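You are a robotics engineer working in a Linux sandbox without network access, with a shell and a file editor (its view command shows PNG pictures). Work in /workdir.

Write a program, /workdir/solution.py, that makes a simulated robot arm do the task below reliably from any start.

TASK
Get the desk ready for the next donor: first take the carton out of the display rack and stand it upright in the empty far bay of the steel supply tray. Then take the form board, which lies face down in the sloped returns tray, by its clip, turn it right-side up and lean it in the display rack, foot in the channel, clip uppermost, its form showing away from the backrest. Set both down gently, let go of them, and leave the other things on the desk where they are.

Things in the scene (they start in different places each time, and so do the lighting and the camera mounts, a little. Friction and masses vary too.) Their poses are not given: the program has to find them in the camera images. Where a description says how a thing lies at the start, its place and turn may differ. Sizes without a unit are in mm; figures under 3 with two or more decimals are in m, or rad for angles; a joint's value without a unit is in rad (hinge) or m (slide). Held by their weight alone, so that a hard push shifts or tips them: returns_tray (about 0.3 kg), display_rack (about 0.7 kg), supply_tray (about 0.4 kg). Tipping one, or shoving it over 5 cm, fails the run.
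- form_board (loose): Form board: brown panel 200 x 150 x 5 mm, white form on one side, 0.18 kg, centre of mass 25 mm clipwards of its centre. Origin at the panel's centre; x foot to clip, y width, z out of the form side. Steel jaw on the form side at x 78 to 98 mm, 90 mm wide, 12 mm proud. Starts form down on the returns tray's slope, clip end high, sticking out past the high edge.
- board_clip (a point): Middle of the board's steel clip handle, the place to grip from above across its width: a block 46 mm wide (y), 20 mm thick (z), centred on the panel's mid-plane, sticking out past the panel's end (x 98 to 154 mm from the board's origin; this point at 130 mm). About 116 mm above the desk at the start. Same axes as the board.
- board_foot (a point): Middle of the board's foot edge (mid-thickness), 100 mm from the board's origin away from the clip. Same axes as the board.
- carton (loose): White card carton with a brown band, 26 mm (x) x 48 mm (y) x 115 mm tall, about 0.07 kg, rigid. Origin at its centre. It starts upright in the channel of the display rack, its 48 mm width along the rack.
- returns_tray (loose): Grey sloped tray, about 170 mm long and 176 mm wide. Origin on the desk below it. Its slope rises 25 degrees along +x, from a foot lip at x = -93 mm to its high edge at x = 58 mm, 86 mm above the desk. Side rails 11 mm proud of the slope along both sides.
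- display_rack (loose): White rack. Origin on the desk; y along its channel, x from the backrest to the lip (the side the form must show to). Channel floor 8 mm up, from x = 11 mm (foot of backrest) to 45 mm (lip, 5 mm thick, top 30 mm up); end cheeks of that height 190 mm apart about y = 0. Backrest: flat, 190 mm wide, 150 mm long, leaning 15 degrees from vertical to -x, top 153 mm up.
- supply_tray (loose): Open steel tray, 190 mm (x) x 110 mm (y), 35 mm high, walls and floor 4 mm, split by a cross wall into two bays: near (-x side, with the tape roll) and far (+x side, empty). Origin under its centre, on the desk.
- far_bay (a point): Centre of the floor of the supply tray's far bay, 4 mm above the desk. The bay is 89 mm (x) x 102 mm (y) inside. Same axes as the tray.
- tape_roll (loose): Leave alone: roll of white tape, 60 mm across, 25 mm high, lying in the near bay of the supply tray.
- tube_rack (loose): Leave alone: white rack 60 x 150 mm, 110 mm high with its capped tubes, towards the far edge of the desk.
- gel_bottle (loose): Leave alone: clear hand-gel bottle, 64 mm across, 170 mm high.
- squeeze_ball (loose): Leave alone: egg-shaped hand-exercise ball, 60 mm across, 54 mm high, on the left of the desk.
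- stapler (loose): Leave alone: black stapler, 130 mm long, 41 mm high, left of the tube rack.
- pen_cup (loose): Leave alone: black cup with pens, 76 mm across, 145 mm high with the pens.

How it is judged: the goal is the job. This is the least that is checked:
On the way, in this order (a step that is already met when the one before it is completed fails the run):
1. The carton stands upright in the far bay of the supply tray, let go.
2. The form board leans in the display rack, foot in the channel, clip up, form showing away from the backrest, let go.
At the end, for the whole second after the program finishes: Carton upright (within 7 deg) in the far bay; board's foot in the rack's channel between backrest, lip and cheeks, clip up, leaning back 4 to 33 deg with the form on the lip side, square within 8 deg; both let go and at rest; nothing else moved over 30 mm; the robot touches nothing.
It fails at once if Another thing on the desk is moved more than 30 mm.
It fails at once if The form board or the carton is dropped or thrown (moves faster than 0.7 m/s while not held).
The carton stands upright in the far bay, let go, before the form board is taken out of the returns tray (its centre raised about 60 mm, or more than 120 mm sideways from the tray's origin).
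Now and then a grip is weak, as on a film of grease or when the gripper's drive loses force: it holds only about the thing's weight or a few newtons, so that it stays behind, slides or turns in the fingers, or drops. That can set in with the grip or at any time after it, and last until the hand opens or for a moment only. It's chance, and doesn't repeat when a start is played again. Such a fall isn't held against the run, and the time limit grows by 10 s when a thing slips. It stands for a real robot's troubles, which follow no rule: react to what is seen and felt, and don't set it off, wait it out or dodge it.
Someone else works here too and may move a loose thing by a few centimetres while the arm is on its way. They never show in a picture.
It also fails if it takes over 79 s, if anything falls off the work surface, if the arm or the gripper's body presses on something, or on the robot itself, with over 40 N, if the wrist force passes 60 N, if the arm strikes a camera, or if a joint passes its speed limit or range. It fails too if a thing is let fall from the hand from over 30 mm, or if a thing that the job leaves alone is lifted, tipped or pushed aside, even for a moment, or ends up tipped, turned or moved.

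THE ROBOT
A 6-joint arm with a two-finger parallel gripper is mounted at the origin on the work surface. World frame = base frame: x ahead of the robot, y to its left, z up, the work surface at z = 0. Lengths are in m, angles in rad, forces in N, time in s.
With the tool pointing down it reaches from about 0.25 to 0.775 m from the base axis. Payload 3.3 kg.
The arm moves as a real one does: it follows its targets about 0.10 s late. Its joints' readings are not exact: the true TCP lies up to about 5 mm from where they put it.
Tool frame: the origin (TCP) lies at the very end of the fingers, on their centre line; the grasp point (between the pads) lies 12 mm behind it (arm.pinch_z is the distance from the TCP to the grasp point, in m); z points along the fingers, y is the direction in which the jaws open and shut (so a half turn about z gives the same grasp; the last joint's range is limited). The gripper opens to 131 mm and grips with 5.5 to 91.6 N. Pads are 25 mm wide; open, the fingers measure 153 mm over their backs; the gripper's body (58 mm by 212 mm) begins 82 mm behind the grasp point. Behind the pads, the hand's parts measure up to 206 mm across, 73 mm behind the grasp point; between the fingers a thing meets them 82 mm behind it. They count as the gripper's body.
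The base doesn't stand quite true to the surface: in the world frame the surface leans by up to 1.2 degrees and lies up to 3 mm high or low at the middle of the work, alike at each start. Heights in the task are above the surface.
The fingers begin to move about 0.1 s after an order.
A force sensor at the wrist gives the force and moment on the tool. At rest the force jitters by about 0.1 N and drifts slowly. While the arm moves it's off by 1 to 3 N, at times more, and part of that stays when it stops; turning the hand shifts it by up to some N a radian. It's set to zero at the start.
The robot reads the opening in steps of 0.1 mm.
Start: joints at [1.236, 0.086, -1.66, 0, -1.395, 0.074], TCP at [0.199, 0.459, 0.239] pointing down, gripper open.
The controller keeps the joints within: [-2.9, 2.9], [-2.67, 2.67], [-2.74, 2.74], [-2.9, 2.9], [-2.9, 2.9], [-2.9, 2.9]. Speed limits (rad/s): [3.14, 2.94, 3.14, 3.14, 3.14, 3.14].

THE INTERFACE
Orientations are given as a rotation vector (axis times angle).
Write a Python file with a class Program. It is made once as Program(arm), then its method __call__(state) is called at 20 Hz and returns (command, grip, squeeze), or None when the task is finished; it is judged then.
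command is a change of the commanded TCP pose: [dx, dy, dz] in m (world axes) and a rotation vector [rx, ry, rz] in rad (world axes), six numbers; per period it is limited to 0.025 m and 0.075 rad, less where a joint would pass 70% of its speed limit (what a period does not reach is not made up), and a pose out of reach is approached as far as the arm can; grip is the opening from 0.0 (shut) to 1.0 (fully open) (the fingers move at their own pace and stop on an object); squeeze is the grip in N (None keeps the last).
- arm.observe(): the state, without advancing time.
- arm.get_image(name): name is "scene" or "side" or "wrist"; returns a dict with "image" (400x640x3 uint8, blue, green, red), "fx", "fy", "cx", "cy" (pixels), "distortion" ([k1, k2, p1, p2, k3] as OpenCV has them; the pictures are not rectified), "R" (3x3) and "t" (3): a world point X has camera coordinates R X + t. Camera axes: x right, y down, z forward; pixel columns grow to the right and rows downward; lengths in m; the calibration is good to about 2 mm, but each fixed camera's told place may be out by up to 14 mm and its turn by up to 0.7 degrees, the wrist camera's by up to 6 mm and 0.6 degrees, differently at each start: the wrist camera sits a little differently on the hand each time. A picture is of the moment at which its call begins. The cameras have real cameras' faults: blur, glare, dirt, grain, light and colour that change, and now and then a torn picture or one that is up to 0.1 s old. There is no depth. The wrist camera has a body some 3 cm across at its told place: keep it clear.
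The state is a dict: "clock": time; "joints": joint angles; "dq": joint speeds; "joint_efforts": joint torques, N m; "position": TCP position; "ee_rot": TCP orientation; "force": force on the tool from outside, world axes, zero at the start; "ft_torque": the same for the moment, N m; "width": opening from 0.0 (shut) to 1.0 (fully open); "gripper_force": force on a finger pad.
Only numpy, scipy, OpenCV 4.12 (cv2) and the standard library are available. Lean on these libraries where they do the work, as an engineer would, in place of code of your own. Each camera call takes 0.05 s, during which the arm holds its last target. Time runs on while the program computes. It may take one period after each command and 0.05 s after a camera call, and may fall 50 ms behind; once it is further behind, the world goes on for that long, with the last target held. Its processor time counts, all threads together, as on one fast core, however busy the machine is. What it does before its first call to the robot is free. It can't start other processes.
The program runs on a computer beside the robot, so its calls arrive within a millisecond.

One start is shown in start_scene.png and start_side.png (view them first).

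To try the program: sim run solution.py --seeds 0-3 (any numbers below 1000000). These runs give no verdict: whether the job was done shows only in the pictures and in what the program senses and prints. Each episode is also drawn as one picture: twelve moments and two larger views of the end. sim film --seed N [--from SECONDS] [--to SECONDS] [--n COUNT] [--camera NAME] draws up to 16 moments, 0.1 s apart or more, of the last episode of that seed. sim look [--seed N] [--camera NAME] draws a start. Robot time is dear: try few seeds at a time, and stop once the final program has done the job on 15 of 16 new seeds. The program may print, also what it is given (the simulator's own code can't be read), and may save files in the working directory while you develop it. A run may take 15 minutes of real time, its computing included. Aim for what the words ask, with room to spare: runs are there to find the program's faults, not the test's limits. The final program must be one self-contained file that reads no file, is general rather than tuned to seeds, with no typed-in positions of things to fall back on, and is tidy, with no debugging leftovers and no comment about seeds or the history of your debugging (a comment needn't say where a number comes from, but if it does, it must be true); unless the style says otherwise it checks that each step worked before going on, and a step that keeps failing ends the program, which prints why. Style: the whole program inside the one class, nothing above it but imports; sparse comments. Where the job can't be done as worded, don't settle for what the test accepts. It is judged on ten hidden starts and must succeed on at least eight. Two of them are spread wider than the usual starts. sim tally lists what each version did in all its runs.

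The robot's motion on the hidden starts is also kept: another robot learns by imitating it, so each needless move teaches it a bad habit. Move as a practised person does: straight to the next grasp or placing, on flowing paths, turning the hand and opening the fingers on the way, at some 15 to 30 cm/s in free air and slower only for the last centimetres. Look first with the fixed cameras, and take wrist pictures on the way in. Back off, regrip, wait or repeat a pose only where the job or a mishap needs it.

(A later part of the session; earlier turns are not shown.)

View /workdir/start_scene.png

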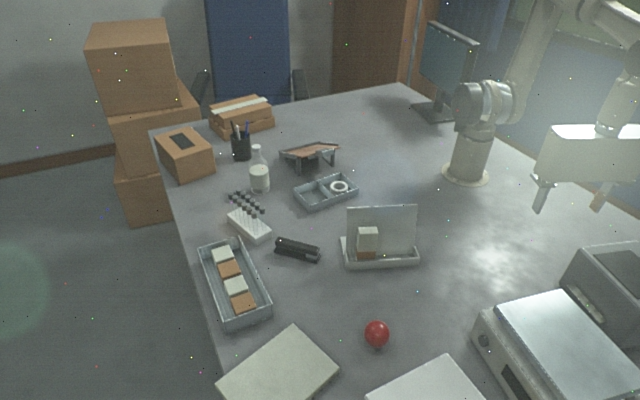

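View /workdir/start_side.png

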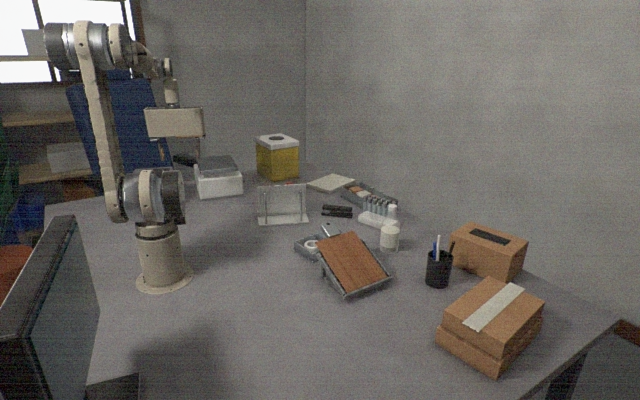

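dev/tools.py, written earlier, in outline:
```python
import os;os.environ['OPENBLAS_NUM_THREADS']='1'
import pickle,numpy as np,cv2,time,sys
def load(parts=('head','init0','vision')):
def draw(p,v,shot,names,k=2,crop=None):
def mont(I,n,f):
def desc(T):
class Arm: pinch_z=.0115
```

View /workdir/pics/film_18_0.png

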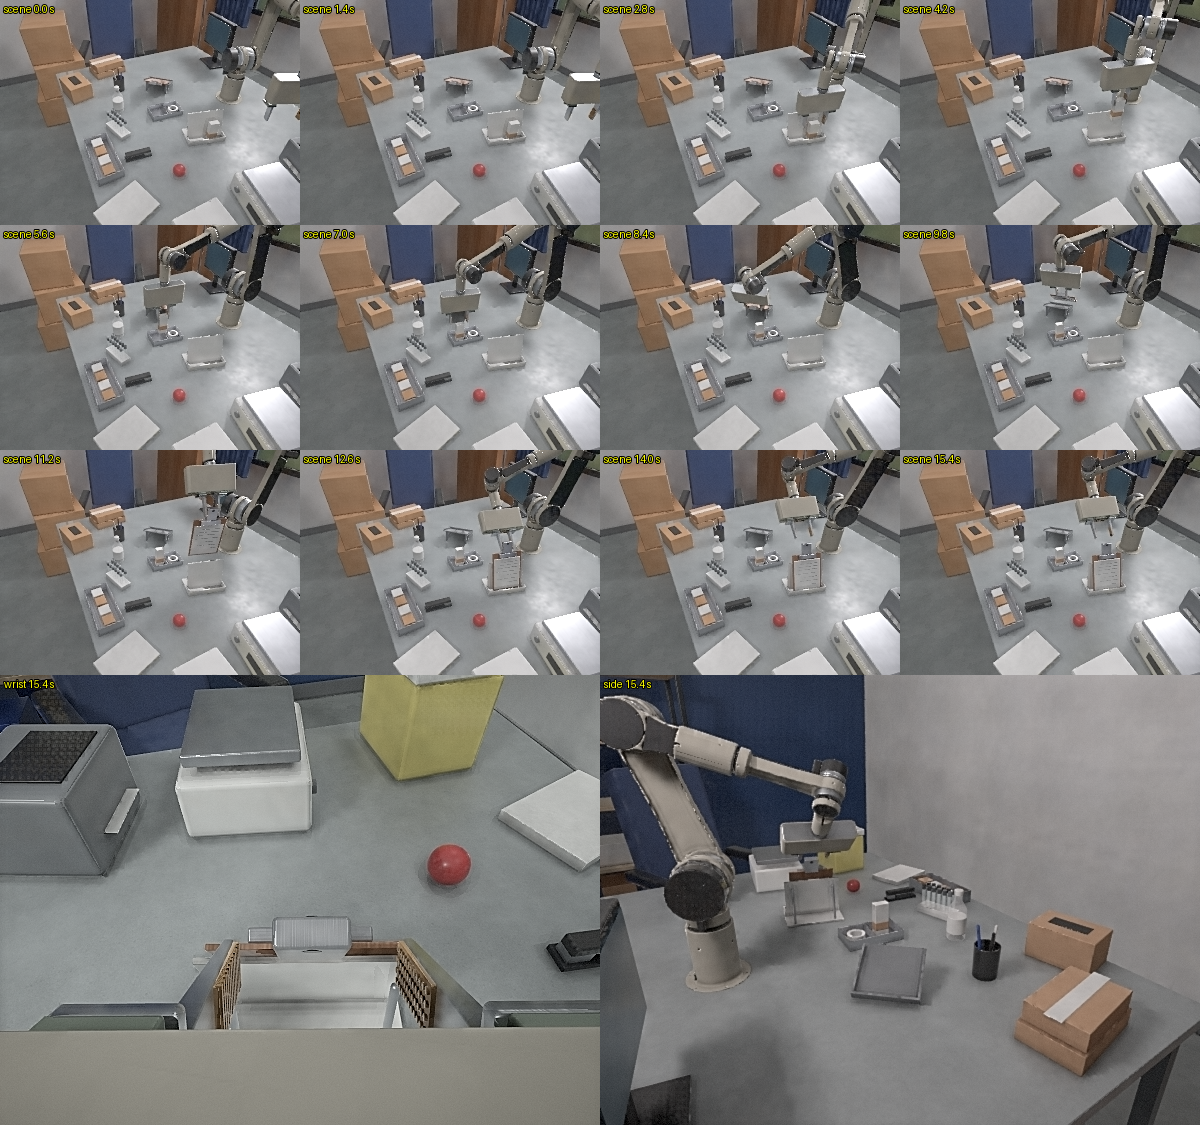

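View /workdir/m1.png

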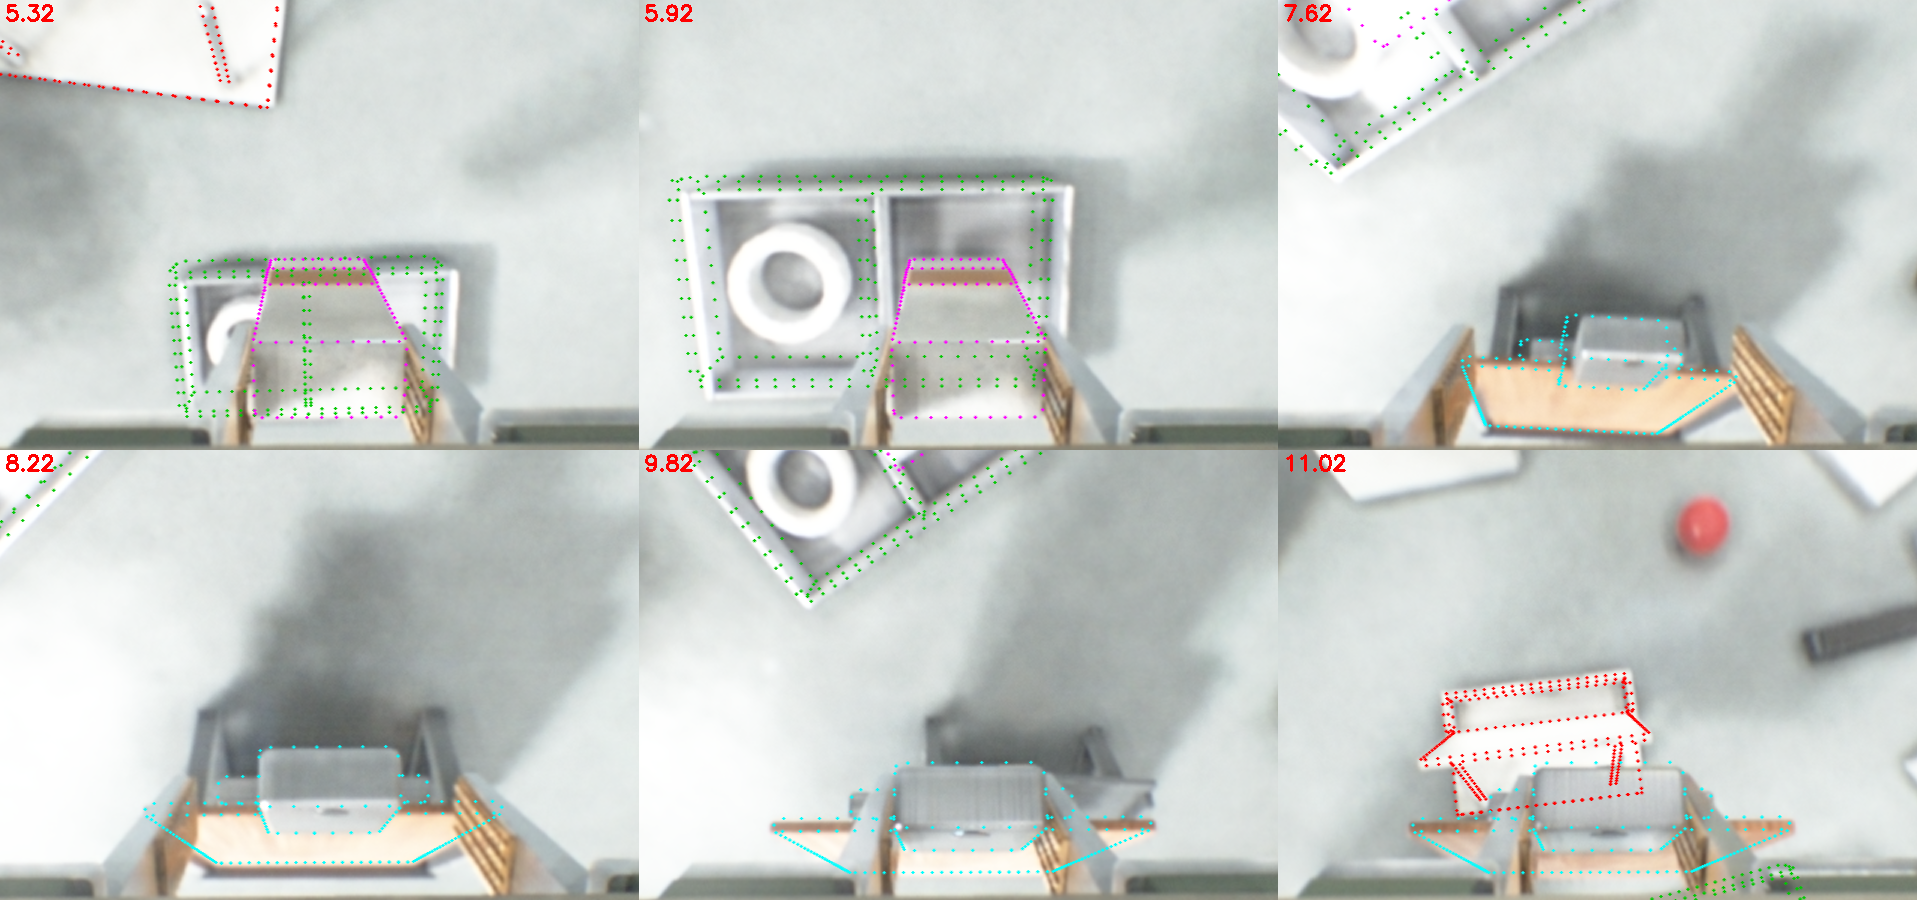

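```bash
cd /workdir; cat > dev/t4.py <<'E'
from tools import *
I=[]
for p,v,c in replay('0',lambda cam,t,h:5<t<6):
    old=p.poses['tray']
    for bl in (0,1):
        if bl: p.blank(v,[(p.shapes['carton'],p.where('carton',v.tool))],.002)
        for a in ((.004,.02,.002),(.056,.2),(.016,.05,.002)):
            s,T=p.search_near('tray',[v],old,*a);print(round(p.now,2),bl,a,round(s,3),desc(T),np.round(p.support('tray',[v],T),2))
    p.poses['tray']=T
    I+=[draw(p,v,c,['tray'],1.5,(100,50,426,266)),cv2.resize(np.uint8(np.clip(128+127*np.dstack([v.edges,v.edges[...,0]]),0,255))[50:316,100:526],(639,399))]
mont(I[:2]+I[-4:],2,'m1.png')
L,P,E=pickle.load(open('data/r0.pkl','rb'))
for a,b in zip(L,L[1:]):
    s=b[0];t=s['clock']
    if 2.9<t<6.6 or 12.2<t<13.1: print('%.2f'%t,'v %.3f'%(np.linalg.norm(s['position']-a[0]['position'])/(t-a[0]['clock'])),'z %.1f cmd %.1f'%(s['position'][2]*1000+11.5,a[1][2]*1000),s['force'].round(1),'%.1f %.1f'%(s['width']*131,s['gripper_force']))
E
python3 dev/t4.py
```

View /workdir/m1.png

```text
5.12 0 (0.004, 0.02, 0.002) 0.097 (466.3 -40.8 -1.6|-6.3) [ 0.37 35.98]
5.12 0 (0.056, 0.2) 0.273 (500.3 -26.8 -1.6|-10.5) [ 0.34 63.85]
5.12 0 (0.016, 0.05, 0.002) 0.185 (472.3 -32.8 -1.6|-9.4) [ 0.39 50.86]
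5.12 1 (0.004, 0.02, 0.002) 0.107 (466.3 -38.8 -1.6|-8.4) [ 0.46 37.94]
5.12 1 (0.056, 0.2) 0.167 (476.3 -36.8 -1.6|-9.4) [ 0.39 50.93]
5.12 1 (0.016, 0.05, 0.002) 0.172 (474.3 -38.8 -1.6|-9.4) [ 0.49 42.95]
5.32 0 (0.004, 0.02, 0.002) 0.238 (464.3 -40.8 -1.6|-7.4) [ 0.46 85.79]
5.32 0 (0.056, 0.2) 0.317 (476.3 -42.8 -1.6|-8.4) [ 0.38 84.81]
5.32 0 (0.016, 0.05, 0.002) 0.353 (468.3 -50.8 -1.6|-9.4) [ 0.65 71.94]
5.32 1 (0.004, 0.02, 0.002) 0.233 (466.3 -38.8 -1.6|-8.4) [ 0.39 87.75]
5.32 1 (0.056, 0.2) 0.277 (478.3 -34.8 -1.6|-4.2) [ 0.36 97.69]
5.32 1 (0.016, 0.05, 0.002) 0.296 (476.3 -36.8 -1.6|-6.3) [ 0.56 93.72]
5.52 0 (0.004, 0.02, 0.002) 0.315 (464.3 -38.8 -1.6|-8.4) [  0.35 131.84]
5.52 0 (0.056, 0.2) 0.352 (468.3 -48.8 -1.6|-6.3) [  0.63 118.96]
5.52 0 (0.016, 0.05, 0.002) 0.39 (474.3 -48.8 -1.6|-6.3) [  0.53 125.93]
5.52 1 (0.004, 0.02, 0.002) 0.31 (466.3 -42.8 -1.6|-6.3) [  0.48 127.88]
5.52 1 (0.056, 0.2) 0.377 (470.3 -42.8 -1.6|-6.3) [  0.61 128.85]
5.52 1 (0.016, 0.05, 0.002) 0.394 (472.3 -48.8 -1.6|-6.3) [  0.56 124.94]
5.72 0 (0.004, 0.02, 0.002) 0.384 (466.3 -46.8 -1.6|-6.3) [  0.42 151.5 ]
5.72 0 (0.056, 0.2) 0.43 (472.3 -48.8 -1.6|-5.3) [  0.48 149.53]
5.72 0 (0.016, 0.05, 0.002) 0.464 (472.3 -48.8 -1.6|-6.3) [  0.51 149.55]
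5.72 1 (0.004, 0.02, 0.002) 0.382 (466.3 -46.8 -1.6|-6.3) [  0.42 151.5 ]
5.72 1 (0.056, 0.2) 0.422 (472.3 -48.8 -1.6|-6.3) [  0.51 149.55]
5.72 1 (0.016, 0.05, 0.002) 0.457 (472.3 -48.8 -1.6|-6.3) [  0.51 149.55]
5.92 0 (0.004, 0.02, 0.002) 0.344 (466.3 -46.8 -1.6|-6.3) [  0.47 152.81]
5.92 0 (0.056, 0.2) 0.424 (472.3 -48.8 -1.6|-5.3) [  0.51 143.93]
5.92 0 (0.016, 0.05, 0.002) 0.456 (472.3 -48.8 -1.6|-6.3) [  0.44 143.97]
5.92 1 (0.004, 0.02, 0.002) 0.358 (466.3 -46.8 -1.6|-6.3) [  0.47 152.81]
5.92 1 (0.056, 0.2) 0.417 (472.3 -48.8 -1.6|-5.3) [  0.51 143.93]
5.92 1 (0.016, 0.05, 0.002) 0.45 (472.3 -48.8 -1.6|-6.3) [  0.44 143.97]
2.92 v 0.042 z 117.8 cmd 114.0 [ 0.4  0.3 -0.3] 94.0 0.0
2.97 v 0.035 z 116.1 cmd 113.2 [0.  0.4 0.3] 94.0 0.0
3.02 v 0.026 z 114.8 cmd 112.9 [-0.6 -0.6  0.1] 94.0 0.0
3.07 v 0.016 z 114.0 cmd 112.9 [-0.1  0.4 -0.4] 94.0 0.0
3.12 v 0.007 z 113.7 cmd 112.9 [ 0.1  0.1 -0.5] 94.0 0.0
3.17 v 0.002 z 113.6 cmd 112.9 [-0.2  0.2 -0.4] 88.9 0.0
3.22 v 0.001 z 113.6 cmd 112.9 [ 0.1  0.  -0. ] 79.6 0.0
3.27 v 0.001 z 113.6 cmd 112.9 [ 0.1  0.2 -0. ] 68.6 0.0
3.32 v 0.000 z 113.6 cmd 112.9 [-0.  -0.  -0.2] 57.3 0.0
3.37 v 0.001 z 113.6 cmd 112.9 [-0.4 -0.1 -0.4] 47.8 25.0
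3.42 v 0.000 z 113.6 cmd 112.9 [ 0.   0.1 -0.6] 47.8 25.0
3.47 v 0.000 z 113.6 cmd 115.6 [-0.2  0.2 -0.8] 47.8 25.0
3.52 v 0.000 z 113.6 cmd 119.6 [-0.2  0.1 -0.7] 47.8 25.0
3.62 v 0.027 z 114.7 cmd 127.2 [-0.7 -0.3 -2.9] 47.8 25.0
3.67 v 0.066 z 117.8 cmd 135.0 [-0.9 -0.2 -3.4] 47.8 25.0
3.72 v 0.130 z 124.3 cmd 150.0 [-0.9 -0.4 -3.3] 47.8 25.0
3.82 v 0.202 z 144.4 cmd 168.9 [ 1.7  0.5 -1. ] 47.8 25.0
3.87 v 0.206 z 154.7 cmd 182.9 [ 0.8  0.7 -3.1] 47.8 25.0
3.92 v 0.262 z 167.8 cmd 203.9 [-0.1  0.1 -4.3] 47.8 25.0
4.02 v 0.304 z 198.1 cmd 224.9 [-0.2  2.   1.2] 47.8 25.0
4.07 v 0.250 z 210.6 cmd 238.8 [ 0.2 -0.2 -0.1] 47.8 25.0
4.12 v 0.279 z 224.5 cmd 259.0 [-0.5 -0.2 -2. ] 47.8 25.0
4.22 v 0.295 z 253.8 cmd 275.4 [0.  0.2 2.2] 47.8 25.0
4.27 v 0.225 z 264.4 cmd 283.7 [-0.2  0.6 -0. ] 47.8 25.0
4.32 v 0.238 z 274.4 cmd 292.9 [-1.4  1.7 -0.3] 47.8 25.0
4.42 v 0.227 z 290.3 cmd 298.1 [-1.8  1.5  1.2] 47.8 25.0
4.47 v 0.191 z 294.3 cmd 299.4 [-1.1  3.3 -0.9] 47.8 25.0
4.52 v 0.244 z 296.8 cmd 297.9 [-1.5  2.5 -0.4] 47.8 25.0
4.62 v 0.278 z 298.1 cmd 293.3 [-0.2 -0.4 -0.2] 47.8 25.0
4.67 v 0.242 z 297.7 cmd 289.1 [-1.  -0.4 -0.4] 47.8 25.0
4.72 v 0.285 z 295.8 cmd 281.6 [-1.8  0.4  1. ] 47.8 25.0
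4.82 v 0.292 z 287.5 cmd 273.0 [-0.4 -0.8 -0.9] 47.8 25.0
4.87 v 0.244 z 282.9 cmd 266.9 [-0.6  0.3  0.5] 47.8 25.0
4.92 v 0.288 z 277.0 cmd 257.3 [-0.4  1.3  0.8] 47.8 25.0
5.02 v 0.295 z 263.4 cmd 247.5 [ 0.2 -1.1 -1.4] 47.8 25.0
5.07 v 0.245 z 257.6 cmd 240.8 [-0.9  0.1 -2. ] 47.8 25.0
5.12 v 0.288 z 251.2 cmd 230.5 [-2.5  1.5 -0.5] 47.8 25.0
5.22 v 0.294 z 236.7 cmd 219.9 [ 0.8 -1.5 -0.8] 47.8 25.0
5.27 v 0.244 z 230.5 cmd 212.5 [-0.4 -0.7 -0.1] 47.8 25.0
5.32 v 0.288 z 223.5 cmd 201.0 [-0.2  1.1 -1.3] 47.8 25.0
5.42 v 0.297 z 206.6 cmd 188.6 [-0.9  0.5 -2.4] 47.8 25.0
5.47 v 0.247 z 199.0 cmd 179.8 [-2.   0.6  0.5] 47.8 25.0
5.52 v 0.289 z 190.0 cmd 166.8 [-2.  -0.8  2.2] 47.8 25.0
5.62 v 0.277 z 170.6 cmd 154.8 [-1.1 -0.5 -1.3] 47.8 25.0
5.67 v 0.189 z 163.5 cmd 147.7 [ 0.1 -0.6  0.1] 47.8 25.0
5.72 v 0.176 z 156.8 cmd 136.8 [ 0.6 -2.6  1. ] 47.8 25.0
5.82 v 0.150 z 142.3 cmd 127.9 [-0.2 -0.8 -0.8] 47.8 25.0
5.87 v 0.120 z 136.3 cmd 123.2 [-0.3 -0.9 -0.3] 47.8 25.0
5.92 v 0.121 z 130.3 cmd 117.4 [ 0.1 -0.5  0. ] 47.8 25.0
6.02 v 0.104 z 120.0 cmd 113.0 [-0.9  0.6 -1.1] 47.8 25.0
6.07 v 0.064 z 116.8 cmd 110.6 [-0.8  0.7 -0.5] 47.8 25.0
6.12 v 0.056 z 114.0 cmd 108.6 [-0.6  0.4 -1. ] 47.8 25.0
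6.17 v 0.049 z 111.6 cmd 107.2 [-0.8 -0.1 -0.5] 47.8 25.0
6.22 v 0.041 z 109.5 cmd 106.8 [-0.5 -0.9 -0.8] 47.8 25.0
6.27 v 0.021 z 108.5 cmd 105.8 [-2.   0.4 23.3] 47.7 24.9
6.32 v 0.003 z 108.4 cmd 108.5 [-1.6  1.  25. ] 47.7 24.9
6.37 v 0.000 z 108.4 cmd 108.5 [-1.8  1.2 24.9] 47.7 24.9
6.42 v 0.000 z 108.4 cmd 108.5 [-1.7  1.3 24.7] 47.7 24.9
6.47 v 0.003 z 108.3 cmd 108.5 [1.1 0.1 2.8] 52.8 0.0
6.52 v 0.001 z 108.2 cmd 108.5 [0.2 0.1 1.1] 62.2 0.0
12.22 v 0.070 z 250.3 cmd 236.2 [-0.4 -0.9 -0.8] 45.5 80.0
12.27 v 0.063 z 247.2 cmd 234.3 [-1.  -0.1 -1.3] 45.5 80.0
12.32 v 0.058 z 244.4 cmd 232.7 [-0.3 -0.1 -1.5] 45.5 80.0
12.37 v 0.051 z 241.8 cmd 231.0 [-0.4  0.1 -1.5] 45.5 80.0
12.42 v 0.044 z 239.7 cmd 230.5 [-1.3  0.3 -1.4] 45.5 80.0
12.47 v 0.036 z 237.8 cmd 229.5 [-0.8  0.3 -1.1] 45.5 80.0
12.52 v 0.028 z 236.5 cmd 228.5 [-0.3  0.1 -1.3] 45.5 80.0
12.57 v 0.023 z 235.3 cmd 227.5 [-0.3  0.5 -1.1] 45.5 80.0
12.62 v 0.021 z 234.3 cmd 226.5 [-0.4 -0.1 -0.5] 45.5 80.0
12.67 v 0.022 z 233.2 cmd 225.5 [-0.8 -0.6 -1. ] 45.5 80.0
12.72 v 0.023 z 232.0 cmd 224.5 [-0.6 -0.5 -1.2] 45.5 80.0
12.77 v 0.023 z 230.9 cmd 223.5 [-0.6 -0.3 -0.7] 45.5 80.0
12.82 v 0.021 z 229.8 cmd 222.5 [-0.8 -1.2  2.5] 45.5 80.0
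12.87 v 0.011 z 229.5 cmd 225.1 [-1.  -1.4  5.2] 45.5 80.0
12.92 v 0.004 z 229.6 cmd 225.1 [-0.6 -1.3  4. ] 45.5 80.0
12.97 v 0.000 z 229.6 cmd 225.1 [-0.6 -1.4  4.1] 45.5 80.0
13.02 v 0.001 z 229.5 cmd 225.1 [ 0.5 -0.5  1.8] 50.7 0.0
13.07 v 0.000 z 229.5 cmd 225.1 [-0.  -0.2  1.4] 60.0 0.0
```

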